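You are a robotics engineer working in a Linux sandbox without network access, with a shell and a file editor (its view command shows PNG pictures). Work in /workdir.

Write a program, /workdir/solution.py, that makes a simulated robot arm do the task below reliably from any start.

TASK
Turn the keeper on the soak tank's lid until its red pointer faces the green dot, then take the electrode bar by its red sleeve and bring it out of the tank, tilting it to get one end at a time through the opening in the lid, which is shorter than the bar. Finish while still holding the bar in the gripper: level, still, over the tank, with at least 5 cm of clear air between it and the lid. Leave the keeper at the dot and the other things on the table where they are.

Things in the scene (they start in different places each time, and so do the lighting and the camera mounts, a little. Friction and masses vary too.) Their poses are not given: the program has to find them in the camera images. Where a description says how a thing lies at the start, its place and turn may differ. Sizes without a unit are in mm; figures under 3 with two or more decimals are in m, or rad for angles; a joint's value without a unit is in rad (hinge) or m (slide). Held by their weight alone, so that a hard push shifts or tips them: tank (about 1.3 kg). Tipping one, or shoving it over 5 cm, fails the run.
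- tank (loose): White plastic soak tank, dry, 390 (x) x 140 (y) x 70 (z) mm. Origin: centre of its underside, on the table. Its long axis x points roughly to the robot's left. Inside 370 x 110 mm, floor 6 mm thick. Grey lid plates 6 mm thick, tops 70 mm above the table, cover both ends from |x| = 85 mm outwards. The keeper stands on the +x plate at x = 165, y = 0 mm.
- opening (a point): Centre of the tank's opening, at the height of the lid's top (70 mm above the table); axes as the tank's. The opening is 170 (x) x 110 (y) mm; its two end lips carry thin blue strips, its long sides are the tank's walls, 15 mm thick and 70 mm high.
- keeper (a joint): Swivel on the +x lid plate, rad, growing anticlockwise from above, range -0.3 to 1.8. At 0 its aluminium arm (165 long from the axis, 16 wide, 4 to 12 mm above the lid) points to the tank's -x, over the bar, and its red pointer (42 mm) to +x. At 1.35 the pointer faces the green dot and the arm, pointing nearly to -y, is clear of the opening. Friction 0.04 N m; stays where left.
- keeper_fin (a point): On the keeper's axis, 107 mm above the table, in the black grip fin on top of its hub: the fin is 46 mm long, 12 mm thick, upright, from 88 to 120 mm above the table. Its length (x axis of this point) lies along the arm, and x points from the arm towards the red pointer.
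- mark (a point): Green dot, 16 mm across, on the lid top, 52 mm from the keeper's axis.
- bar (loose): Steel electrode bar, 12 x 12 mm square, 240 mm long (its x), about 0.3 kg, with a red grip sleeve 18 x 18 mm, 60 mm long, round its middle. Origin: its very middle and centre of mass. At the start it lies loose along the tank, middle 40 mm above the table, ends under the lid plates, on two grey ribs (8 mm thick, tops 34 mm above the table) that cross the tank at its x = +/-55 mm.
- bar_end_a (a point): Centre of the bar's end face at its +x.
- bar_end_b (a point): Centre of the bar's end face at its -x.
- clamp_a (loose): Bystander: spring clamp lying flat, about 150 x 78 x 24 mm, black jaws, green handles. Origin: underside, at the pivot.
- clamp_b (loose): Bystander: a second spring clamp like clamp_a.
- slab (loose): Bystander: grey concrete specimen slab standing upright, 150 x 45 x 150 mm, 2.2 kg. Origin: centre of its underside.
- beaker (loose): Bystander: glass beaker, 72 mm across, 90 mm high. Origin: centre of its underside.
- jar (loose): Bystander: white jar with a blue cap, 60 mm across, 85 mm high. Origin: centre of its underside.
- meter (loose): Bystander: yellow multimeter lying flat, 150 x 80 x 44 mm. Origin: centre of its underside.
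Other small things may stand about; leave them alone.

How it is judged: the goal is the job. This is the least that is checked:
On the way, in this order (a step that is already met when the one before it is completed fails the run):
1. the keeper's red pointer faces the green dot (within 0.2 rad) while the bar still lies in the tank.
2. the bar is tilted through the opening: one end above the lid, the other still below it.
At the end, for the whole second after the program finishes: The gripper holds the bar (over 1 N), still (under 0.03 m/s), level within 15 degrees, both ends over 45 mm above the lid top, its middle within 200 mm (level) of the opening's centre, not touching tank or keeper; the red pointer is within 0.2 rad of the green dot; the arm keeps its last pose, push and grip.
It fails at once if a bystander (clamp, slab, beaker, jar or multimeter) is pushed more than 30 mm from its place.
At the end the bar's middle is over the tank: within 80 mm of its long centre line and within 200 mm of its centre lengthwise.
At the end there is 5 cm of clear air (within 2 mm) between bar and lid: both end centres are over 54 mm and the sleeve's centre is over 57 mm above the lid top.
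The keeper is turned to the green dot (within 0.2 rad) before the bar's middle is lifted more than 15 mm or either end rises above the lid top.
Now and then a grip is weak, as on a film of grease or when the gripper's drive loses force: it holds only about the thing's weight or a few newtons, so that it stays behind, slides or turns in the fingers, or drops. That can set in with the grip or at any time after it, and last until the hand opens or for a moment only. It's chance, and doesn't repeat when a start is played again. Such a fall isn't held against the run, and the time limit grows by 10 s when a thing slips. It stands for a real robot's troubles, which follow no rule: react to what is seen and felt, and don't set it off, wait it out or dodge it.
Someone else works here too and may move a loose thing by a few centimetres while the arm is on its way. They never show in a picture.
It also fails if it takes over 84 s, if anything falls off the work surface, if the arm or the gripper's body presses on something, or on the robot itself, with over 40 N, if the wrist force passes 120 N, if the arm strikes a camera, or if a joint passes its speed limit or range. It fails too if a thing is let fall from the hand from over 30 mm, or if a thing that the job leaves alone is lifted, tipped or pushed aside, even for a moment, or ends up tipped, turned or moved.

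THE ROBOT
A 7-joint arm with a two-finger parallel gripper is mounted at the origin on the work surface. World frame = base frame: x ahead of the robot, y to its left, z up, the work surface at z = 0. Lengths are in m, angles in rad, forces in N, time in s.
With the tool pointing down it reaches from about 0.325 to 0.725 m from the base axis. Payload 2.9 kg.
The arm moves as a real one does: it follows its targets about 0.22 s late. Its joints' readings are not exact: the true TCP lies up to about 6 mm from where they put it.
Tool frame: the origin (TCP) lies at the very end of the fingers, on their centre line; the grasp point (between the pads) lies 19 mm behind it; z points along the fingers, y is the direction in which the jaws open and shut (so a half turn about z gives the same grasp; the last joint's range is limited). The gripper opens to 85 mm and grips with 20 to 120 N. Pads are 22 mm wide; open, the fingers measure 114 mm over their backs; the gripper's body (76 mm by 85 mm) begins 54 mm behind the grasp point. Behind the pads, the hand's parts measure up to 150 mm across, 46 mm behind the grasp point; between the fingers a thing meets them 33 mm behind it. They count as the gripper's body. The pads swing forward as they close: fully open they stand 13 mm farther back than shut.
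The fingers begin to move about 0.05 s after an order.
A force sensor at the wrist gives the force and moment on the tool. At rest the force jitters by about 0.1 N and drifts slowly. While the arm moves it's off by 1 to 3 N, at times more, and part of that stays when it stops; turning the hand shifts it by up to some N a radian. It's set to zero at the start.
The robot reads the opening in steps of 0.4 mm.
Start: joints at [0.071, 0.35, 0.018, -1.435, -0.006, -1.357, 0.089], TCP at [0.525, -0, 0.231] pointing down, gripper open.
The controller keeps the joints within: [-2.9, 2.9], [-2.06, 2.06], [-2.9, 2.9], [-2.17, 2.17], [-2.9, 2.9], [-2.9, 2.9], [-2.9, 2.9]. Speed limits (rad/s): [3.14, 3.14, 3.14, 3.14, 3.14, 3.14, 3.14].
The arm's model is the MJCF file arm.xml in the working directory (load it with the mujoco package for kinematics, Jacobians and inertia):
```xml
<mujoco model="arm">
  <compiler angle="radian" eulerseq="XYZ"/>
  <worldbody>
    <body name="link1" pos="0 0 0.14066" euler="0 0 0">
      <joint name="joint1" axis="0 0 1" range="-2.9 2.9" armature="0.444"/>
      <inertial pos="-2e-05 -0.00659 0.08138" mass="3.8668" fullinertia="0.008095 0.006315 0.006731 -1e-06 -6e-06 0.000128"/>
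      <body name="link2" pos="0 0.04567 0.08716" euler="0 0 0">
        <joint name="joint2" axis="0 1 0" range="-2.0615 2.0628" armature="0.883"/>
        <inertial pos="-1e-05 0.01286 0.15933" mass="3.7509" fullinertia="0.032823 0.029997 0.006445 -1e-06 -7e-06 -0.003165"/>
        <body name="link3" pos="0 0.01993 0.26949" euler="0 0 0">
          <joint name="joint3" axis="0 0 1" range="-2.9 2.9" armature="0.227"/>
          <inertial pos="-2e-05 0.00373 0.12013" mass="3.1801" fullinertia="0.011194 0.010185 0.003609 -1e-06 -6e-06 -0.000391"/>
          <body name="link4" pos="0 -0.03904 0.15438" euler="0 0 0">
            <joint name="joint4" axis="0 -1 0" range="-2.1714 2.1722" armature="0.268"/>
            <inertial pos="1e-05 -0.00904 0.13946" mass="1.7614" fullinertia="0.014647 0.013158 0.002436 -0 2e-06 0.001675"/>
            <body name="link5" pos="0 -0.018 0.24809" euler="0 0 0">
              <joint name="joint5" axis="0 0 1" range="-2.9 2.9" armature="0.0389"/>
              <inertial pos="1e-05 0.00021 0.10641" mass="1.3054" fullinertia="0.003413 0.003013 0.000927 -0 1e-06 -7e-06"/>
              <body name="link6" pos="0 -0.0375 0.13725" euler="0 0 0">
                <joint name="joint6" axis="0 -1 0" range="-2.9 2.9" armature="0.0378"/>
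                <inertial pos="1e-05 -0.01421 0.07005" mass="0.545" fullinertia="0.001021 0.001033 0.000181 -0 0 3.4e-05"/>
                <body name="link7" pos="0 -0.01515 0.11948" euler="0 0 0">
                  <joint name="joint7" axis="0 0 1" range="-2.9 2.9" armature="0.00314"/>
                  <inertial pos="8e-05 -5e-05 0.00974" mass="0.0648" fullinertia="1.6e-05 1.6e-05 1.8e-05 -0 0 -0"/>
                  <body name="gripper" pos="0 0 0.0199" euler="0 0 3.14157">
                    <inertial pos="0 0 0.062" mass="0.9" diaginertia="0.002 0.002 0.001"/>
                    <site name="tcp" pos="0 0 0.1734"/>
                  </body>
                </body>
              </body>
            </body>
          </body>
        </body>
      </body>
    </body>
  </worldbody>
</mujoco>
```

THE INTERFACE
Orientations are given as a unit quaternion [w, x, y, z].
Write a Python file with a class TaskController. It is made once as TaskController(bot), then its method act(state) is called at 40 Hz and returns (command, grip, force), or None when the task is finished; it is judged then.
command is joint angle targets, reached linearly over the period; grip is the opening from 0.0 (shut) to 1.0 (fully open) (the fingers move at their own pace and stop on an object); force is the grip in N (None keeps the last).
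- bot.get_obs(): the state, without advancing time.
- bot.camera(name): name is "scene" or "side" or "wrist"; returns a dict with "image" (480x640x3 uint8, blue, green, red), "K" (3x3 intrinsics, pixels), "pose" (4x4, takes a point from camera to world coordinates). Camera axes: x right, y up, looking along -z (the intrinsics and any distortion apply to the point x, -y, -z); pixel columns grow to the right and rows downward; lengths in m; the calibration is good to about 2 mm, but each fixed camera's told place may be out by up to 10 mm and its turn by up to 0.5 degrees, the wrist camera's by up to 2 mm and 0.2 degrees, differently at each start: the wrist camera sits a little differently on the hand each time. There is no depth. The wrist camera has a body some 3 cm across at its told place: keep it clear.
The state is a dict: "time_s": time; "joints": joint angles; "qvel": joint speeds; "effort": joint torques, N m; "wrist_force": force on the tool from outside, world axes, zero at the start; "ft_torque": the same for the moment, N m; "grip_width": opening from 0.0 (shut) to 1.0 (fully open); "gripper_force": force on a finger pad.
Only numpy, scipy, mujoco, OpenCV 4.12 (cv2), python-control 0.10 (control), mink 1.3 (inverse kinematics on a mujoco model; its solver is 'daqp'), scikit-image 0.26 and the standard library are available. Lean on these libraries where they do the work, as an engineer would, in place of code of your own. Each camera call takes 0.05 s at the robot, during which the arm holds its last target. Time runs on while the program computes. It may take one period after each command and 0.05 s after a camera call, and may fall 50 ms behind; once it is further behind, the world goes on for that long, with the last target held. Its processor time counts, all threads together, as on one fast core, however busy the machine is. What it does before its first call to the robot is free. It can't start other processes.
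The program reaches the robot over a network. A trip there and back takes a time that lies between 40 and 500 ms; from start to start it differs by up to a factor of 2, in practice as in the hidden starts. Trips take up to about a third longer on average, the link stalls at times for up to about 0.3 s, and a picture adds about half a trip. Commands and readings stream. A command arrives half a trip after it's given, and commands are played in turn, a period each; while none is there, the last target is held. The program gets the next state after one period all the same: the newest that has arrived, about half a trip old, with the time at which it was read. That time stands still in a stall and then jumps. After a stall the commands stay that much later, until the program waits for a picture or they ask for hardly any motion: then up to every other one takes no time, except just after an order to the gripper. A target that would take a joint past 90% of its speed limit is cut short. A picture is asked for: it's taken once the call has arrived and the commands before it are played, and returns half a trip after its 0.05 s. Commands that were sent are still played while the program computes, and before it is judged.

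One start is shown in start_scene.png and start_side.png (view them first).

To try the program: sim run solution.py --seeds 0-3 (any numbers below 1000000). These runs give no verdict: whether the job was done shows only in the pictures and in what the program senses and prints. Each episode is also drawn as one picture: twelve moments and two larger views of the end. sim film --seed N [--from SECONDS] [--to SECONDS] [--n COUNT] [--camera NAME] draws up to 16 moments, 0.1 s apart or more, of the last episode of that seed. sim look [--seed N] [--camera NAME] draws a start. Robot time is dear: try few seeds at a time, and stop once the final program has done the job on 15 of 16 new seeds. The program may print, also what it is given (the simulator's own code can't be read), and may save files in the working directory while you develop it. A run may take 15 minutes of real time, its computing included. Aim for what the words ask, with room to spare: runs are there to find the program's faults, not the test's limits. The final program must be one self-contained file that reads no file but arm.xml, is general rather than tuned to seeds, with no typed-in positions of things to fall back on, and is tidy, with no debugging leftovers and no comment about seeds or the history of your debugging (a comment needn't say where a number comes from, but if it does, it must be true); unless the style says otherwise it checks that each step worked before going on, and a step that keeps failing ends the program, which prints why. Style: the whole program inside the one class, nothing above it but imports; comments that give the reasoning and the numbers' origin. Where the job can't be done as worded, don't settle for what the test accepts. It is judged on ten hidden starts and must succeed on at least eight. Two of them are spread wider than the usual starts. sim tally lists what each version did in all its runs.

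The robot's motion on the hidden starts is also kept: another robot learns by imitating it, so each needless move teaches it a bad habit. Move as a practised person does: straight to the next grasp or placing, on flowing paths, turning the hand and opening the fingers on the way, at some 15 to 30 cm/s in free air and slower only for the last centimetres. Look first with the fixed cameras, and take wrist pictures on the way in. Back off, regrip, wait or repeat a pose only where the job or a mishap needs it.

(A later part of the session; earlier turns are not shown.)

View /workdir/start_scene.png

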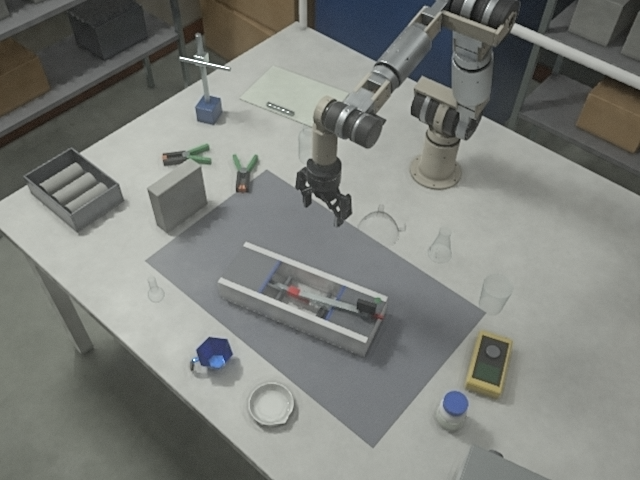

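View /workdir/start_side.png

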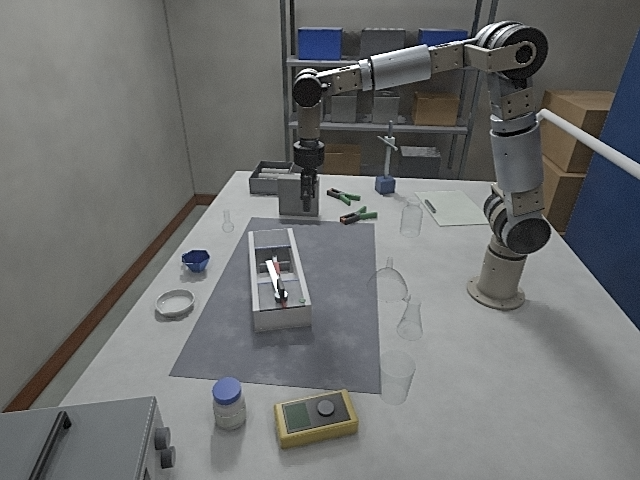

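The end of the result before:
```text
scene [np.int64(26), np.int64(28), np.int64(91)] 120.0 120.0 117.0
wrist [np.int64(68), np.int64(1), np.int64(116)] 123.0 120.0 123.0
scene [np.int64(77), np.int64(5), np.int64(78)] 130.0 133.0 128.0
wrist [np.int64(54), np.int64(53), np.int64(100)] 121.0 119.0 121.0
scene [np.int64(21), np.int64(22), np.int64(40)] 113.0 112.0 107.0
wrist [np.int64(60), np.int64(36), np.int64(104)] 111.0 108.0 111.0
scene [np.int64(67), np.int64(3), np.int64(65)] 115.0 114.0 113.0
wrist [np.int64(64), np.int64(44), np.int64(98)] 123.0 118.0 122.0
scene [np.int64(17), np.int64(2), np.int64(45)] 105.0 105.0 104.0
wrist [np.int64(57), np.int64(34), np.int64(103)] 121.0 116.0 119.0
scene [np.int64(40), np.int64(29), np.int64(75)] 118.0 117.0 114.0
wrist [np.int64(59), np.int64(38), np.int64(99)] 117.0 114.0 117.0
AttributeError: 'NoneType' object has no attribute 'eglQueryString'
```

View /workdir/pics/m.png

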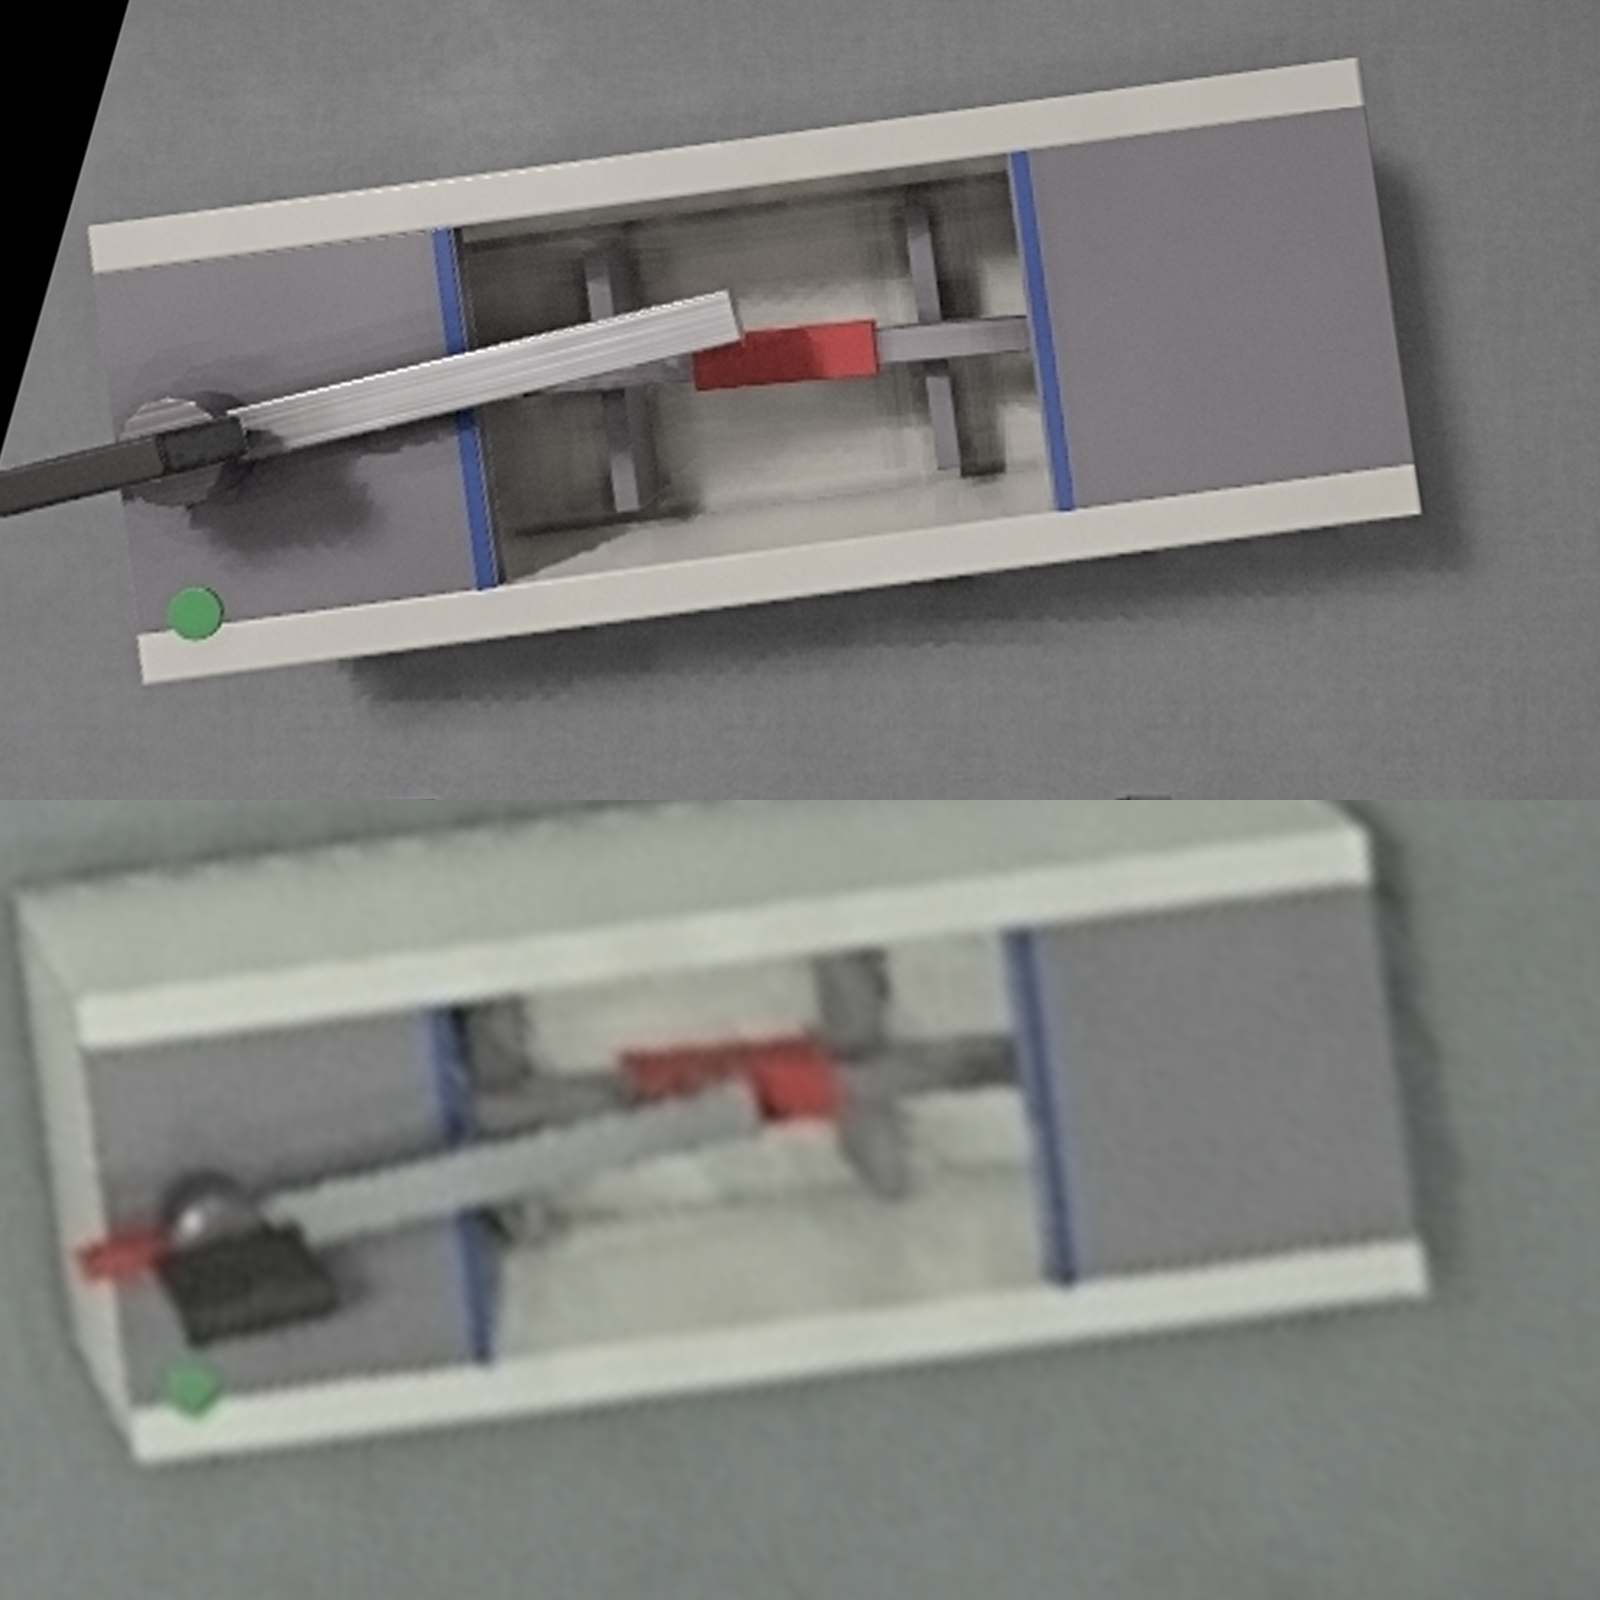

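```bash
cd /workdir; cat > dev/path.py <<'E'
import numpy as np
from scipy.interpolate import BSpline
B=np.array([[85,195,64,70],[-195,-85,64,70],[51,59,0,34],[-59,-51,0,34],[-195,195,0,6],[185,195,0,70],[140,190,70,120]],float)
def sd(p):
    c=np.stack([B[:,:2].mean(1),B[:,2:].mean(1)],1);h=np.stack([np.diff(B[:,:2])[:,0],np.diff(B[:,2:])[:,0]],1)/2
    d=abs(p[...,None,:]-c)-h
    return (np.linalg.norm(np.maximum(d,0),axis=-1)+np.minimum(d.max(-1),0))
def rect(x0,x1,z0,z1):
    a=np.arange(x0,x1+.1,2.);b=np.linspace(z0,z1,8)
    return np.array([(x,z) for x in a for z in(z0,z1)]+[(x,z) for z in b for x in(x0,x1)])
bar=np.vstack([rect(-120,120,-6,6),rect(-30,30,-9,9)]);d=11
hand=np.vstack([rect(-11,11,-d,40-d),rect(-20,20,40-d,73-d),rect(-43,43,73-d,140)])
def spl(P,n=80):
    P=np.array(P,float);k=min(2,len(P)-1);t=np.r_[[0]*k,np.linspace(0,1,len(P)-k+1),[1]*k]
    return BSpline(t,P,k)(np.linspace(0,1,n))
def clr(S,pts):
    th=S[:,2:3];c,s=np.cos(th),np.sin(th)
    p=np.stack([S[:,:1]+c*pts[:,0]+s*pts[:,1],S[:,1:2]-s*pts[:,0]+c*pts[:,1]],-1)
    D=sd(p).min(1);return D.min(1),D.argmin(1)
if __name__=='__main__':
  for x0 in(0,):
    S=spl([(x0,40,0),(x0,51,0),(25,51,0),(48,52,0.02),(48,60,.22),(30,70,.30),(-50,98,.30),(-50,130,.15),(-45,155,0)],48)
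    a,i=clr(S,bar);b,j=clr(S,hand)
    print(np.round(np.c_[S,a,i,b,j],2).astype(str))
E
python dev/path.py
```

```text
[['0.0' '40.0' '0.0' '0.0' '2.0' '23.0' '4.0']
 ['0.28' '43.03' '0.0' '3.03' '2.0' '26.03' '4.0']
 ['1.11' '45.58' '0.0' '5.58' '2.0' '28.58' '4.0']
 ['2.5' '47.63' '0.0' '7.63' '2.0' '30.63' '4.0']
 ['4.44' '49.2' '0.0' '8.8' '0.0' '32.2' '4.0']
 ['6.93' '50.28' '0.0' '7.72' '0.0' '33.28' '4.0']
 ['9.98' '50.88' '0.0' '7.12' '0.0' '30.59' '2.0']
 ['13.56' '51.0' '0.0' '7.0' '1.0' '27.11' '2.0']
 ['17.25' '51.02' '0.0' '6.94' '1.0' '23.53' '2.0']
 ['20.89' '51.06' '0.0' '6.8' '1.0' '20.05' '2.0']
 ['24.49' '51.12' '0.0' '6.59' '1.0' '16.68' '2.0']
 ['28.05' '51.2' '0.0' '6.31' '1.0' '13.48' '2.0']
 ['31.56' '51.31' '0.01' '5.95' '1.0' '10.55' '2.0']
 ['35.03' '51.44' '0.01' '5.51' '1.0' '8.12' '2.0']
 ['38.37' '51.61' '0.01' '6.0' '1.0' '6.71' '2.0']
 ['41.25' '51.93' '0.02' '6.94' '0.0' '6.71' '2.0']
 ['43.62' '52.4' '0.03' '6.9' '0.0' '7.06' '2.0']
 ['45.48' '53.02' '0.05' '6.83' '0.0' '7.53' '2.0']
 ['46.83' '53.8' '0.07' '6.69' '0.0' '8.11' '2.0']
 ['47.67' '54.74' '0.09' '6.54' '0.0' '8.81' '2.0']
 ['47.99' '55.83' '0.12' '6.39' '0.0' '9.63' '2.0']
 ['47.85' '57.04' '0.14' '6.25' '0.0' '10.57' '2.0']
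 ['47.31' '58.29' '0.17' '6.03' '0.0' '11.58' '2.0']
 ['46.37' '59.59' '0.19' '5.87' '0.0' '12.67' '2.0']
 ['45.03' '60.93' '0.22' '5.55' '0.0' '13.83' '2.0']
 ['43.29' '62.31' '0.23' '5.29' '0.0' '15.07' '2.0']
 ['41.15' '63.74' '0.25' '5.07' '0.0' '16.48' '2.0']
 ['38.6' '65.22' '0.26' '4.91' '0.0' '18.34' '2.0']
 ['35.04' '66.96' '0.27' '4.68' '0.0' '21.12' '2.0']
 ['30.1' '69.11' '0.28' '4.35' '0.0' '25.32' '2.0']
 ['23.78' '71.65' '0.29' '4.18' '0.0' '31.1' '2.0']
 ['16.09' '74.6' '0.29' '3.96' '0.0' '38.51' '2.0']
 ['7.03' '77.94' '0.3' '3.61' '0.0' '47.52' '2.0']
 ['-3.42' '81.68' '0.3' '3.22' '0.0' '52.71' '3.0']
 ['-14.94' '85.8' '0.3' '2.68' '0.0' '49.8' '3.0']
 ['-25.21' '90.05' '0.3' '1.53' '0.0' '47.79' '1.0']
 ['-33.7' '94.39' '0.29' '2.0' '0.0' '41.27' '1.0']
 ['-40.42' '98.82' '0.28' '8.56' '0.0' '37.58' '1.0']
 ['-45.36' '103.34' '0.27' '14.54' '0.0' '36.6' '1.0']
 ['-48.53' '107.95' '0.25' '18.79' '0.0' '37.87' '1.0']
 ['-49.93' '112.64' '0.23' '21.6' '0.0' '40.8' '1.0']
 ['-49.94' '117.51' '0.21' '25.22' '0.0' '44.8' '1.0']
 ['-49.67' '122.76' '0.18' '30.78' '0.0' '49.36' '1.0']
 ['-49.18' '128.41' '0.15' '38.05' '0.0' '54.43' '1.0']
 ['-48.47' '134.46' '0.12' '46.73' '0.0' '59.98' '1.0']
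 ['-47.54' '140.9' '0.08' '56.63' '0.0' '66.01' '1.0']
 ['-46.38' '147.75' '0.04' '67.63' '0.0' '72.51' '1.0']
 ['-45.0' '155.0' '0.0' '71.18' '6.0' '79.48' '1.0']]
```

```bash
cd /workdir; cat > dev/path2.py <<'E'
from path import *
for P in ([(0,40,0),(0,51,0),(25,51,0),(50,51,0.02),(48,56,.22),(20,66,.31),(-50,88,.31),(-52,125,.18),(-45,155,0)],
 [(0,40,0),(0,51,0),(25,51,0),(50,51,0.02),(47,56,.20),(20,65,.29),(-48,84,.30),(-54,120,.20),(-45,155,0)],):
    S=spl(P,44)
    a,i=clr(S,bar);b,j=clr(S,hand)
    np.set_printoptions(suppress=True);print(np.round(np.c_[S,a,i,b,j],2)[6:])
E
cd dev; python path2.py
```

```text
[[ 11.93  50.99   0.     7.01   0.    28.71   2.  ]
 [ 15.99  51.     0.     6.98   1.    24.75   2.  ]
 [ 20.06  51.     0.     6.89   1.    20.83   2.  ]
 [ 24.13  51.     0.     6.74   1.    16.98   2.  ]
 [ 28.2   51.     0.     6.53   1.    13.26   2.  ]
 [ 32.27  51.     0.01   6.25   1.     9.8    2.  ]
 [ 36.34  51.     0.01   6.07   1.     7.     2.  ]
 [ 40.22  51.03   0.01   7.54   1.     5.89   2.  ]
 [ 43.43  51.19   0.02   7.76   0.     5.95   2.  ]
 [ 45.91  51.49   0.04   7.95   0.     6.09   2.  ]
 [ 47.68  51.91   0.05   8.14   0.     6.33   2.  ]
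 [ 48.73  52.47   0.08   7.48   0.     6.65   2.  ]
 [ 49.07  53.16   0.11   7.22   0.     7.06   2.  ]
 [ 48.7   53.99   0.14   7.48   0.     7.58   2.  ]
 [ 47.64  54.94   0.17   8.15   0.     8.26   2.  ]
 [ 45.88  56.03   0.19   9.35   0.     9.12   2.  ]
 [ 43.44  57.25   0.22   9.6    0.    10.14   2.  ]
 [ 40.31  58.61   0.24   9.8    0.    11.61   2.  ]
 [ 36.49  60.09   0.26  10.07   0.    14.3    2.  ]
 [ 31.94  61.73   0.27  10.41   0.    18.2    2.  ]
 [ 26.35  63.65   0.28  10.74   0.    23.47   2.  ]
 [ 19.65  65.89   0.29  11.14   0.    30.11   2.  ]
 [ 11.83  68.45   0.3   11.49   0.    38.04   2.  ]
 [  2.9   71.33   0.31  11.8    0.    47.21   2.  ]
 [ -7.14  74.52   0.31  12.07   0.    44.91   3.  ]
 [-18.18  78.04   0.31  12.1    0.    41.51   3.  ]
 [-28.16  81.93   0.31  11.14   0.    41.6    3.  ]
 [-36.34  86.22   0.3    9.09   0.    36.03   1.  ]
 [-42.71  90.91   0.29  11.2    0.    31.63   1.  ]
 [-47.29  96.     0.28  15.26   0.    30.36   1.  ]
 [-50.06 101.48   0.26  18.61   0.    31.98   1.  ]
 [-51.04 107.37   0.24  21.04   0.    35.86   1.  ]
 [-51.1  113.78   0.22  23.55   0.    41.06   1.  ]
 [-50.72 120.81   0.19  29.58   0.    47.18   1.  ]
 [-49.93 128.44   0.15  38.76   0.    54.12   1.  ]
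 [-48.71 136.68   0.11  50.42   0.    61.83   1.  ]
 [-47.07 145.54   0.06  64.13   0.    70.29   1.  ]
 [-45.   155.     0.    71.18   6.    79.48   1.  ]]
[[ 11.93  50.99   0.     7.01   0.    28.71   2.  ]
 [ 15.99  51.     0.     6.98   1.    24.75   2.  ]
 [ 20.06  51.     0.     6.89   1.    20.83   2.  ]
 [ 24.13  51.     0.     6.74   1.    16.98   2.  ]
 [ 28.2   51.     0.     6.53   1.    13.26   2.  ]
 [ 32.27  51.     0.01   6.25   1.     9.8    2.  ]
 [ 36.34  51.     0.01   6.07   1.     7.     2.  ]
 [ 40.22  51.03   0.01   7.54   1.     5.89   2.  ]
 [ 43.39  51.19   0.02   7.72   0.     5.96   2.  ]
 [ 45.81  51.49   0.03   7.89   0.     6.12   2.  ]
 [ 47.5   51.91   0.05   8.04   0.     6.36   2.  ]
 [ 48.44  52.47   0.07   7.63   0.     6.7    2.  ]
 [ 48.64  53.16   0.1    7.4    0.     7.14   2.  ]
 [ 48.12  53.98   0.13   7.72   0.     7.68   2.  ]
 [ 46.95  54.91   0.15   8.5    0.     8.36   2.  ]
 [ 45.14  55.94   0.18   8.97   0.     9.17   2.  ]
 [ 42.7   57.08   0.2    9.16   0.    10.12   2.  ]
 [ 39.62  58.33   0.22   9.44   0.    11.6    2.  ]
 [ 35.91  59.68   0.24   9.72   0.    14.24   2.  ]
 [ 31.52  61.15   0.25  10.09   0.    17.98   2.  ]
 [ 26.11  62.86   0.26  10.47   0.    23.02   2.  ]
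 [ 19.62  64.84   0.27  10.94   0.    29.38   2.  ]
 [ 12.04  67.08   0.28  11.43   0.    36.99   2.  ]
 [  3.38  69.59   0.29  11.91   0.    45.79   2.  ]
 [ -6.37  72.36   0.29  11.83   2.    43.79   3.  ]
 [-17.1   75.4    0.3   11.49   2.    39.61   3.  ]
 [-26.87  78.85   0.29  12.     2.    38.93   3.  ]
 [-35.01  82.75   0.29  10.49   0.    36.69   1.  ]
 [-41.5   87.09   0.28  10.79   0.    31.36   1.  ]
 [-46.35  91.89   0.28  14.24   0.    28.86   1.  ]
 [-49.56  97.14   0.26  17.21   0.    29.29   1.  ]
 [-51.13 102.85   0.25  20.04   0.    32.24   1.  ]
 [-51.7  109.29   0.23  22.09   0.    36.98   1.  ]
 [-51.63 116.63   0.2   26.52   0.    43.13   1.  ]
 [-50.93 124.87   0.16  35.09   0.    50.54   1.  ]
 [-49.59 134.01   0.11  47.18   0.    59.09   1.  ]
 [-47.61 144.06   0.06  62.15   0.    68.75   1.  ]
 [-45.   155.     0.    71.18   6.    79.48   1.  ]]
```

```bash
cd /workdir; cat > solution.py <<'E'
import cv2
import mink
import mujoco
import numpy as np
from scipy.interpolate import BSpline
from scipy.optimize import least_squares
from scipy.spatial.transform import Rotation


class TaskController:
    DT = 0.025
    LAG = 0.22
    STROKE = 0.085

    LID = 0.070
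    KEEPER_AXIS = np.array([0.165, 0.0])
    DOT_ANGLE = 1.35
    DOT = KEEPER_AXIS + 0.052 * np.array([np.cos(DOT_ANGLE), np.sin(DOT_ANGLE)])
    STRIP_X = 0.088
    BAR_REST = 0.040
    SLEEVE = np.array([[x, y, z] for x in (-0.03, 0.03) for y in (-0.009, 0.009) for z in (-0.009, 0.009)])

    FAST, SLOW, THREAD = 0.28, 0.08, 0.09
    ACCEL = 0.7
    LEVER = 0.15

    WAY_OUT = np.array([[0.025, 0.051, 0.0], [0.050, 0.051, 0.02], [0.047, 0.056, 0.20], [0.020, 0.065, 0.29],
                        [-0.048, 0.084, 0.30], [-0.054, 0.120, 0.20], [-0.045, 0.155, 0.0]])

    def __init__(self, bot):
        self.bot = bot
        cv2.setNumThreads(1)
        model = mujoco.MjModel.from_xml_path("arm.xml")
        model.jnt_range[:] += [0.06, -0.06]
        self.config = mink.Configuration(model)
        self.reading = mink.Configuration(model)
        self.hand_task = mink.FrameTask("tcp", "site", position_cost=1.0, orientation_cost=0.3)
        self.elbow_task = mink.PostureTask(model, cost=[0, 0, 0.01, 0, 0, 0, 0])
        self.limits = [mink.ConfigurationLimit(model)]
        self.grip, self.force = 1.0, 30.0
        self.job = self._job()

    def act(self, state):
        self.state = state
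        try:
            next(self.job)
        except StopIteration:
            return None
        except RuntimeError as why:
            print("Giving up:", why)
            return None
        return self.config.q, self.grip, self.force

    # ---------------------------------------------------------------- the job
    def _job(self):
        self.config.update(np.array(self.state["joints"]))
        self.elbow_task.set_target_from_configuration(self.config)
        self.pose = self._hand_now()
        view = self._picture("scene")
        self.tank = self._find_tank(view, np.array([0.525, 0, 0, np.pi / 2, 0]), 0.26, 0.9)
        angle = self._keeper_angle(view)
        print('scene', self.tank, angle)
        k = self.KEEPER_AXIS[0]
        hover = self._world([k, 0, 0.135, angle, 0])
        over = self._world([k, 0, 0.185, angle, 0])
        self.grip = 0.8
        yield from self._move([over, hover], self.FAST)
        yield from self._hold(0.1)
        view = self._picture("wrist")
        self.tank = self._find_tank(view, self.tank, 0.07, 0.3)
        angle = self._keeper_angle(view)
        print('keeper', self.tank, angle)
        yield from self._move([self._world([k, 0, 0.128, angle, 0]), self._world([k, 0, 0.097, angle, 0])], 0.12)
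        self.grip = 0
        yield from self._hold(0.7)
        yield from self._move([self._world([k, 0, 0.097, self.DOT_ANGLE, 0])], 0.2)
        yield from self._hold(0.3)
        self.grip = 0.55
        yield from self._hold(0.05)
        view = self._picture("wrist")
        self.tank = self._find_tank(view, self.tank, 0.03, 0.1)
        print('turned', self.tank, self._keeper_angle(view))
        yield from self._move([self._world([k, 0, 0.155, self.DOT_ANGLE, 0]), self._world([0.02, 0, 0.165, 0.1, 0]),
                               self._world([0, 0, 0.10, 0, 0])], self.FAST)
        yield from self._hold(0.1)
        view = self._picture("wrist")
        self.tank = self._find_tank(view, self.tank, 0.07, 0.3)
        bar = self._bar_on_ribs(view)
        print('bar', self.tank, bar)
        yield from self._move([self._world(bar + [0, 0, 0.04, 0, 0]), self._world(bar - [0, 0, 0.011, 0, 0])], 0.14)
        yield from self._hold(0.1)
        self.grip = 0
        yield from self._hold(0.5)
        view = self._picture("wrist")
        way = [bar + [0, 0, 0.011, 0, 0]] + [np.array([x, 0, z, 0, p]) for x, z, p in self.WAY_OUT]
        hand = [self._world(np.r_[self._place(b, np.array([0, 0, -0.011])), b[3:]]) for b in way]
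        yield from self._move(hand, [0.06, 0.06, 0.06, 0.06, 0.08, 0.11, 0.11, 0.2, 0.2])
        yield from self._hold(0.3)
        view = self._picture("wrist")
        yield from self._hold(0.1)

    # ---------------------------------------------------------------- frames
    @staticmethod
    def _rotation(pose):
        return Rotation.from_euler("ZY", pose[3:5]).as_matrix()

    def _place(self, pose, points):
        return points @ self._rotation(pose).T + pose[:3]

    def _world(self, pose):
        pose = np.asarray(pose, float)
        return np.r_[self._place(self.tank, pose[:3]), pose[3] + self.tank[3], pose[4]]

    def _local(self, pose):
        return np.r_[(pose[:3] - self.tank[:3]) @ self._rotation(self.tank), pose[3] - self.tank[3], pose[4]]

    def _hand_now(self):
        self.reading.update(np.array(self.state["joints"]))
        frame = self.reading.get_transform_frame_to_world("tcp", "site")
        x = -frame.rotation().as_matrix()[:, 0]
        return np.r_[frame.translation(), np.arctan2(x[1], x[0]) % (2 * np.pi), -np.arcsin(x[2])]

    # ---------------------------------------------------------------- motion
    def _aim(self, pose):
        turn = mink.SO3.from_matrix(self._rotation(pose) * [-1, 1, -1])
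        self.hand_task.set_target(mink.SE3.from_rotation_and_translation(turn, pose[:3]))
        for _ in range(2):
            step = mink.solve_ik(self.config, [self.hand_task, self.elbow_task], 1.0, "daqp", 1e-5, limits=self.limits)
            self.config.integrate_inplace(step, 1.0)
        self.pose = pose

    def _hold(self, seconds):
        for _ in range(round(seconds / self.DT)):
            yield

    def _move(self, points, speed):
        points = np.vstack([self.pose, points])
        points = np.c_[points, np.broadcast_to(speed, len(points))]
        degree = min(2, len(points) - 1)
        knots = np.r_[[0] * degree, np.linspace(0, 1, len(points) - degree + 1), [1] * degree]
        path = BSpline(knots, points, degree)(np.linspace(0, 1, 300))
        steps = np.diff(path[:, :5] * [1, 1, 1, self.LEVER, self.LEVER], axis=0)
        ds = np.linalg.norm(steps, axis=1) + 1e-9
        bend = np.linalg.norm(np.diff(steps / ds[:, None], axis=0), axis=1) / ds[1:] + 1e-9
        v2 = np.r_[0, np.minimum(path[1:-1, 5] ** 2, self.ACCEL / bend), 0]
        room = 2 * self.ACCEL * np.r_[0, np.cumsum(ds)]
        v2 = np.minimum(np.minimum.accumulate(v2 - room) + room, np.minimum.accumulate((v2 + room)[::-1])[::-1] - room)
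        v = np.sqrt(np.maximum(v2, 0))
        times = np.r_[0, np.cumsum(2 * ds / (v[1:] + v[:-1] + 1e-9))]
        for t in np.linspace(0, times[-1], int(times[-1] / self.DT) + 2)[1:]:
            self._aim(np.array([np.interp(t, times, column) for column in path.T[:5]]))
            yield

    # ---------------------------------------------------------------- pictures
    def _picture(self, name):
        shot = self.bot.camera(name)
        self.state = self.bot.get_obs()
        return self._view(shot)

    @staticmethod
    def _view(shot):
        pose = np.asarray(shot["pose"])
        return {"image": shot["image"].astype(np.float32), "eye": pose[:3, 3],
                "P": np.asarray(shot["K"]) @ np.diag([1.0, -1, -1]) @ np.linalg.inv(pose)[:3]}

    @staticmethod
    def _project(view, points):
        p = points @ view["P"][:, :3].T + view["P"][:, 3]
        return p[..., :2] / np.maximum(p[..., 2:], 1e-3)

    @staticmethod
    def _on_plane(view, pixels, z):
        rays = np.c_[pixels, np.ones(len(pixels))] @ np.linalg.inv(view["P"][:, :3]).T
        return view["eye"] + rays * (z - view["eye"][2]) / rays[:, 2:]

    def _sample(self, view, points):
        uv = self._project(view, points).astype(np.float32)
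        bgr = cv2.remap(view["image"], uv, None, cv2.INTER_LINEAR, borderMode=cv2.BORDER_REPLICATE)
        seen = (uv >= 1).all(-1) & (uv <= [638, 478]).all(-1)
        return bgr[..., 0], bgr[..., 1], bgr[..., 2], seen

    def _find_tank(self, view, guess, radius, turn):
        tank = self._match_tank(view, guess, radius, turn)
        for reach in (0.007, 0.003):
            tank, share = self._fit_tank(view, tank, reach)
        print('   fit', share)
        return tank

    def _match_tank(self, view, guess, radius, turn):
        cell = 0.003
        n, pad = int(radius / cell), int(0.22 / cell)
        axis = np.arange(-n - pad, n + pad + 1) * cell
        grid = np.dstack([*np.meshgrid(guess[0] + axis, guess[1] + axis, indexing="ij"),
                          np.full((len(axis),) * 2, guess[2] + self.LID)])
        b, g, r, seen = self._sample(view, grid)
        seen &= b + g + r > 130
        weight = cv2.blur(seen.astype(np.float32), (11, 11)) + 1e-6

        def standout(channel, full, low):
            around = cv2.blur(channel * seen, (11, 11)) / weight
            return np.clip((channel - around) / full, low, 1) * seen

        blue, green = standout(b - (g + r) / 2, 12, 0), standout(g - (b + r) / 2, 15, 0)
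        light = standout(np.log(b + g + r + 1), 0.15, -1)
        marks = [(blue, 1.5, x, y) for x in (-self.STRIP_X, self.STRIP_X) for y in np.linspace(-0.048, 0.048, 7)]
        marks += [(green, 6.0, *self.DOT)]
        for side in (-1, 1):
            marks += [(light, 1.0, x, side * 0.0625) for x in np.linspace(-0.188, 0.188, 10)]
            marks += [(light, -0.7, x, side * 0.048) for x in (-0.18, -0.145, -0.11, 0.11, 0.145)]
            marks += [(light, -0.7, x, side * 0.0625) for x in (-0.203, 0.203)]
        spots = np.array([[x, y, 0] for _, _, x, y in marks])
        best = (-np.inf, None)
        for yaw in guess[3] + np.linspace(-turn, turn, 2 * int(turn / 0.035) + 1):
            cells = np.rint(self._place(np.array([0, 0, 0, yaw, 0]), spots) / cell).astype(int) + pad
            score = np.zeros((2 * n + 1,) * 2, np.float32)
            for (channel, gain, _, _), (i, j, _) in zip(marks, cells):
                score += gain * channel[i:i + 2 * n + 1, j:j + 2 * n + 1]
            i, j = np.unravel_index(score.argmax(), score.shape)
            if score[i, j] > best[0]:
                best = score[i, j], np.array([guess[0] + (i - n) * cell, guess[1] + (j - n) * cell, guess[2], yaw, 0])
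        print('   match', best[0])
        return best[1]

    def _fit_tank(self, view, tank, reach):
        rows = []
        for side in (-1, 1):
            for x in np.linspace(-0.188, 0.188, 40):
                rows += [(x, side * 0.070, 0, side, 0), (x, side * 0.055, 0, -side, 0)]
            for end in (-1, 1):
                rows += [(end * 0.195, side * y, end, 0, 0) for y in (0.059, 0.0625, 0.066)]
                rows += [(end * self.STRIP_X + side * 0.003, y, side, 0, 1) for y in np.linspace(-0.05, 0.05, 14)]
        for a in np.linspace(0, 2 * np.pi, 12, endpoint=False):
            out = np.array([np.cos(a), np.sin(a)])
            rows.append((*(self.DOT + 0.008 * out), *out, 2))
        rows = np.array(rows)
        spot, normal, kind = rows[:, :2], rows[:, 2:4], rows[:, 4:]
        offsets = np.linspace(-reach, reach, 29)
        lines = spot[:, None] + normal[:, None] * offsets[:, None]
        lines = self._place(tank, np.dstack([lines, np.full(lines.shape[:2], self.LID)]))
        b, g, r, seen = self._sample(view, lines)
        level = np.select([kind == 0, kind == 1], [(b + g + r) / 3, b - (g + r) / 2], g - (b + r) / 2)
        drop = cv2.GaussianBlur(-np.gradient(level, offsets * 1000, axis=1), (7, 1), 1.5)
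        peak = drop.argmax(1)
        seen = seen.all(1) & ((b + g + r).min(1) > 130)
        use = seen & (drop.max(1) > 2) & (peak > 0) & (peak < len(offsets) - 1)
        pixels = self._project(view, lines[use, peak[use]])
        spot, normal = spot[use], normal[use]

        def misses(p):
            points = (self._on_plane(view, pixels, p[2] + self.LID) - p[:3]) @ self._rotation(np.r_[p, 0])
            return np.r_[((points[:, :2] - spot) * normal).sum(1), (p[:3] - tank[:3]) * [0.02, 0.02, 0.2]] * 1000

        fit = least_squares(misses, tank[:4], loss="cauchy", f_scale=0.5, x_scale=[1, 1, 1, 7], max_nfev=15)
        good = np.abs(fit.fun[:-3]) < 1.5
        return np.r_[fit.x, 0], (good.sum(), seen.sum(), good[normal[:, 1] == 0].sum(), np.std(fit.fun[:-3][good]))

    def _keeper_angle(self, view):
        angles = np.arange(-0.4, 1.9, 0.01)
        along = np.stack([np.cos(angles), np.sin(angles)], 1)[:, None]
        across = along[..., ::-1] * [-1, 1]

        def look(radii, side, z):
            xy = self.KEEPER_AXIS + along * radii[:, None] + across * side
            return self._sample(view, self._place(self.tank, np.dstack([xy, np.full(xy.shape[:2], z)])))

        radii, score = -np.linspace(0.035, 0.160, 40), 0
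        for side in (-1, 1):
            *inner, seen = look(radii, side * 0.006, 0.082)
            *outer, seen_too = look(radii, side * 0.010, 0.082)
            seen &= seen_too & (np.minimum(sum(inner), sum(outer)) > 130)
            score = score + (np.clip((sum(inner) - sum(outer)) / 60, -0.3, 1) * seen).mean(1)
        b, g, r, seen = look(np.linspace(0.026, 0.040, 8), 0, 0.080)
        score = score + 0.5 * (np.clip((r - np.maximum(b, g)) / 40, 0, 1) * seen).mean(1)
        print('   keeper score', score.max())
        return angles[score.argmax()]

    def _sleeve_outline(self, view, near, radius):
        b, g, r = cv2.split(view["image"])
        red = (r - np.maximum(b, g)) / (r + 25)
        count, labels, stats, centres = cv2.connectedComponentsWithStats((red > 0.27).astype(np.uint8))
        spots = self._on_plane(view, centres, near[2])
        area = stats[:, cv2.CC_STAT_AREA] * (np.linalg.norm(spots - near, axis=1) < radius)
        area[0] = 0
        rows, columns = np.nonzero(labels == area.argmax())
        return cv2.convexHull(np.c_[columns, rows].astype(np.float32))[:, 0]

    def _fit_sleeve(self, views, outlines, guess, spread):
        a = np.linspace(0, 2 * np.pi, 48, endpoint=False)
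        ways = np.array([np.cos(a), np.sin(a)])
        extents = [(outline @ ways).max(0) + 0.3 for outline in outlines]

        def misses(p):
            corners = self._place(p, self.SLEEVE)
            return np.concatenate([(self._project(v, corners) @ ways).max(0) - e for v, e in zip(views, extents)]
                                  + [(p - guess) / spread])

        fit = least_squares(misses, guess, loss="soft_l1", x_scale=[1, 1, 1, 30, 30], max_nfev=30)
        return fit.x, np.sqrt(np.mean(fit.fun[:-5] ** 2))

    def _bar_on_ribs(self, view):
        middle = self._world([0, 0, self.BAR_REST, 0, 0])
        outline = self._sleeve_outline(view, middle[:3], 0.08)
        middle[:3] = self._on_plane(view, outline, middle[2]).mean(0)
        bar, miss = self._fit_sleeve([view], [outline], middle, [0.05, 0.05, 1e-5, 1, 1e-4])
        free, miss2 = self._fit_sleeve([view], [outline], middle, [0.05, 0.05, .05, 1, 1])
        print('   sleeve', miss, self._local(free), miss2)
        return self._local(bar)
E
cat > dev/tail.py <<'E'


import pickle as _pk, time as _t
np.set_printoptions(precision=4, suppress=True, linewidth=160)
_Base = TaskController
class _Bot:
    def __init__(s, b, log): s.b=b; s.log=log
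    def get_obs(s): return s.b.get_obs()
    def camera(s, n):
        r=s.b.camera(n); st=s.b.get_obs(); s.log['pics'].append(dict(r,name=n,st=st,i=len(s.log['st']),tank=getattr(s.c,'tank',None),cmd=getattr(s.c,'pose',None))); print('[%.2f] pic %s'%(st['time_s'],n)); return r
class TaskController(_Base):
    def __init__(s, bot):
        s.log={'pics':[],'st':[],'cmd':[],'pose':[]}; s.name='data/r_%d.pkl'%(_t.time()*1000)
        super().__init__(_Bot(bot,s.log)); s.bot.c=s; print(s.name)
    def act(s, st):
        s.log['st'].append(st)
        try: r=super().act(st)
        except Exception:
            _pk.dump(s.log,open(s.name,'wb')); raise
        if r is None: _pk.dump(s.log,open(s.name,'wb'))
        else:
            r=s.inject(r)
            s.log['cmd'].append((np.array(r[0]),r[1],r[2])); s.log['pose'].append(np.array(s.pose))
        return r
    def inject(s,r): return r
E
cat > dev/off.py <<'E'
import sys,pickle,glob,time,numpy as np,cv2
sys.path.insert(0,'.');from solution import TaskController as T
np.set_printoptions(precision=4, suppress=True)
c=T(None)
for f in sorted(glob.glob('data/p_*')):
    d=pickle.load(open(f,'rb'));t=time.process_time()
    v=c._view(d['scene']);c.tank=c._find_tank(v,np.array([0.525,0,0,np.pi/2,0]),.26,.9);print(c.tank,c._keeper_angle(v),time.process_time()-t);t=time.process_time()
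    v=c._view(d['wrist']);c.tank=c._find_tank(v,c.tank,.07,.3);print(c.tank,c._keeper_angle(v),time.process_time()-t)
    print(c._bar_on_ribs(v));print()
E
python dev/off.py
```

```text
   match 52.864464
   fit (np.int64(188), np.int64(238), np.int64(27), np.float64(0.4743821894530994))
   keeper score 2.458191
[ 0.6516  0.0999 -0.0049  1.6682  0.    ] 0.04000000000000037 0.20882202700000008
   match 31.586826
   fit (np.int64(128), np.int64(132), np.int64(51), np.float64(0.39784557064152987))
   keeper score 1.9069343
[ 0.6421  0.0957 -0.0035  1.6669  0.    ] 0.05000000000000038 0.06388116999999971
   sleeve 3.6312913151135344 [ 0.0044 -0.0039  0.0169  0.0315  0.257 ] 1.5901481006165932
[-0.0029 -0.0002  0.04    0.071   0.    ]

   match 51.43255
   fit (np.int64(171), np.int64(239), np.int64(21), np.float64(0.6458342842458121))
   keeper score 1.896508
[0.5805 0.0354 0.0064 1.7031 0.    ] 0.12000000000000044 0.15831492700000016
   match 46.20282
   fit (np.int64(230), np.int64(237), np.int64(62), np.float64(0.4171621103249599))
   keeper score 1.885617
[ 0.5688  0.035  -0.0027  1.7034  0.    ] 0.10000000000000042 0.06062229999999991
   sleeve 2.1657327532539186 [-0.0038  0.0024  0.0177 -0.0027  0.2207] 1.058370305203053
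[-0.0073  0.0006  0.04    0.0061 -0.    ]

   match 46.053074
   fit (np.int64(171), np.int64(240), np.int64(16), np.float64(0.4452528700634808))
   keeper score 2.353144
[ 0.5293 -0.0107  0.0125  1.162   0.    ] 0.04000000000000037 0.18656890000000015
   match 38.702312
   fit (np.int64(227), np.int64(235), np.int64(62), np.float64(0.3187598157664464))
   keeper score 1.859861
[ 0.5334 -0.0201 -0.0025  1.1673  0.    ] 0.03000000000000036 0.0716840099999998
   sleeve 3.646782029497854 [0.0007 0.0183 0.0099 0.2035 0.4387] 1.9165753645278993
[0.0042 0.0111 0.04   0.133  0.    ]

   match 52.342857
   fit (np.int64(178), np.int64(239), np.int64(24), np.float64(0.5704508926641891))
   keeper score 2.3470523
[ 0.5276  0.0759 -0.0014  1.5955  0.    ] -0.04999999999999971 0.17816151699999994
   match 51.45875
   fit (np.int64(231), np.int64(236), np.int64(62), np.float64(0.37509153822953595))
   keeper score 1.9972973
[ 0.5227  0.0611 -0.0034  1.5924  0.    ] -0.05999999999999972 0.06893672999999989
   sleeve 3.244307454540253 [ 0.0079  0.011   0.0172 -0.072   0.2819] 1.1532882757770646
[ 0.0018  0.0053  0.04   -0.0392  0.    ]

   match 44.32108
   fit (np.int64(170), np.int64(240), np.int64(16), np.float64(0.5422070510112427))
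   keeper score 2.2888107
[0.528  0.0555 0.0178 1.6268 0.    ] 0.15000000000000047 0.19662276000000034
   match 36.80377
   fit (np.int64(232), np.int64(239), np.int64(62), np.float64(0.3143103361564052))
   keeper score 1.7841504
[ 0.5253  0.0478 -0.0043  1.6259  0.    ] 0.16000000000000048 0.08190176999999998
   sleeve 2.7155988487348792 [0.0072 0.0052 0.0166 0.0317 0.2217] 1.1448972800917085
[0.0021 0.0003 0.04   0.042  0.    ]

   match 51.302372
   fit (np.int64(197), np.int64(234), np.int64(32), np.float64(0.5258061026009645))
   keeper score 2.4667115
[0.6375 0.035  0.0112 1.6582 0.    ] -0.1399999999999998 0.17362052000000006
   match 30.784346
   fit (np.int64(175), np.int64(180), np.int64(58), np.float64(0.42161841382187576))
   keeper score 1.6437583
[ 0.6314  0.0363 -0.0054  1.6547  0.    ] -0.12999999999999978 0.07974286000000008
   sleeve 1.3365619111506213 [-0.0051 -0.0044  0.0267 -0.0572  0.2235] 0.503404572925918
[-0.0075 -0.0024  0.04   -0.0484 -0.    ]
```

```bash
cd /workdir; python - <<'E'
s=open('solution.py').read()
s=s.replace("(p[:3] - tank[:3]) * [0.02, 0.02, 0.2]] * 1000","(p[:3] - tank[:3]) * [0.02, 0.02, firm]] * 1000")
s=s.replace("        spot, normal = spot[use], normal[use]\n","        spot, normal = spot[use], normal[use]\n        firm = 0.2 if view['eye'][2] < 0.55 else 50\n")
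open('solution.py','w').write(s)
E
cat solution.py dev/tail.py > dev/run.py; sim run dev/run.py --seeds 1-2
```

```text
seed 1: ran (15.63 s)
  peaks (forces smoothed over 0.04 s; joint_speed as a share of its limit): {'wrist_N': 9.95, 'joint_speed': 0.45}
  printed:
    data/r_1799216597421.pkl
    [0.35] pic scene
       match 52.864464
       fit (np.int64(193), np.int64(238), np.int64(33), np.float64(0.5686973166149422))
       keeper score 2.4360473
    scene [ 0.6538  0.1021 -0.      1.6686  0.    ] 0.04000000000000037
    [2.76] pic wrist
       match 25.309868
       fit (np.int64(109), np.int64(114), np.int64(31), np.float64(0.2834552257157846))
       keeper score 1.5938492
    keeper [ 0.6445  0.0949 -0.005   1.6639  0.    ] 0.04000000000000037
    [6.15] pic wrist
       match 20.365757
       fit (np.int64(104), np.int64(110), np.int64(34), np.float64(0.3990229269294306))
       keeper score 1.4307854
    turned [ 0.6439  0.0951 -0.004   1.6613  0.    ] 1.3300000000000014
    [8.34] pic wrist
       match 29.308655
       fit (np.int64(130), np.int64(133), np.int64(45), np.float64(0.46017507083494513))
       sleeve 1.808350534987448 [ 0.0014 -0.0027  0.0341 -0.0028  0.1423] 0.46294063047376627
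    bar [ 0.6449  0.0953 -0.0043  1.6617  0.    ] [-0.001  -0.0021  0.04    0.0051  0.    ]
    [10.24] pic wrist
    [13.88] pic wrist
seed 2: ran (17.38 s, 0.07 s of it while the program computed)
  peaks (forces smoothed over 0.04 s; joint_speed as a share of its limit): {'wrist_N': 5.76, 'joint_speed': 0.52}
  printed:
    data/r_1799216597489.pkl
    [0.54] pic scene
       match 52.342857
       fit (np.int64(175), np.int64(239), np.int64(23), np.float64(0.5970078220918346))
       keeper score 2.3457494
    scene [ 0.5286  0.0762 -0.      1.5961  0.    ] -0.04999999999999971
    [3.12] pic wrist
       match 26.143778
       fit (np.int64(107), np.int64(111), np.int64(32), np.float64(0.30202898770878883))
       keeper score 1.334882
    keeper [ 0.5231  0.0634 -0.0051  1.5904  0.    ] -0.05999999999999972
    [6.86] pic wrist
       match 20.26184
       fit (np.int64(95), np.int64(102), np.int64(31), np.float64(0.4294784259735389))
       keeper score 1.4532776
    turned [ 0.5228  0.0613 -0.004   1.593   0.    ] 1.3200000000000016
    [9.34] pic wrist
       match 28.581339
       fit (np.int64(126), np.int64(133), np.int64(46), np.float64(0.4789287921760318))
       sleeve 2.8817372136504407 [ 0.0053  0.0043  0.0366 -0.0515  0.2906] 0.7030556616999503
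    bar [ 0.5232  0.0634 -0.0044  1.5925  0.    ] [ 0.0036  0.0044  0.04   -0.0489  0.    ]
    [11.53] pic wrist
    [15.42] pic wrist
seed 1 drawn, picture: /workdir/pics/film_8_1.png
seed 2 drawn, picture: /workdir/pics/film_8_2.png
2 run
```

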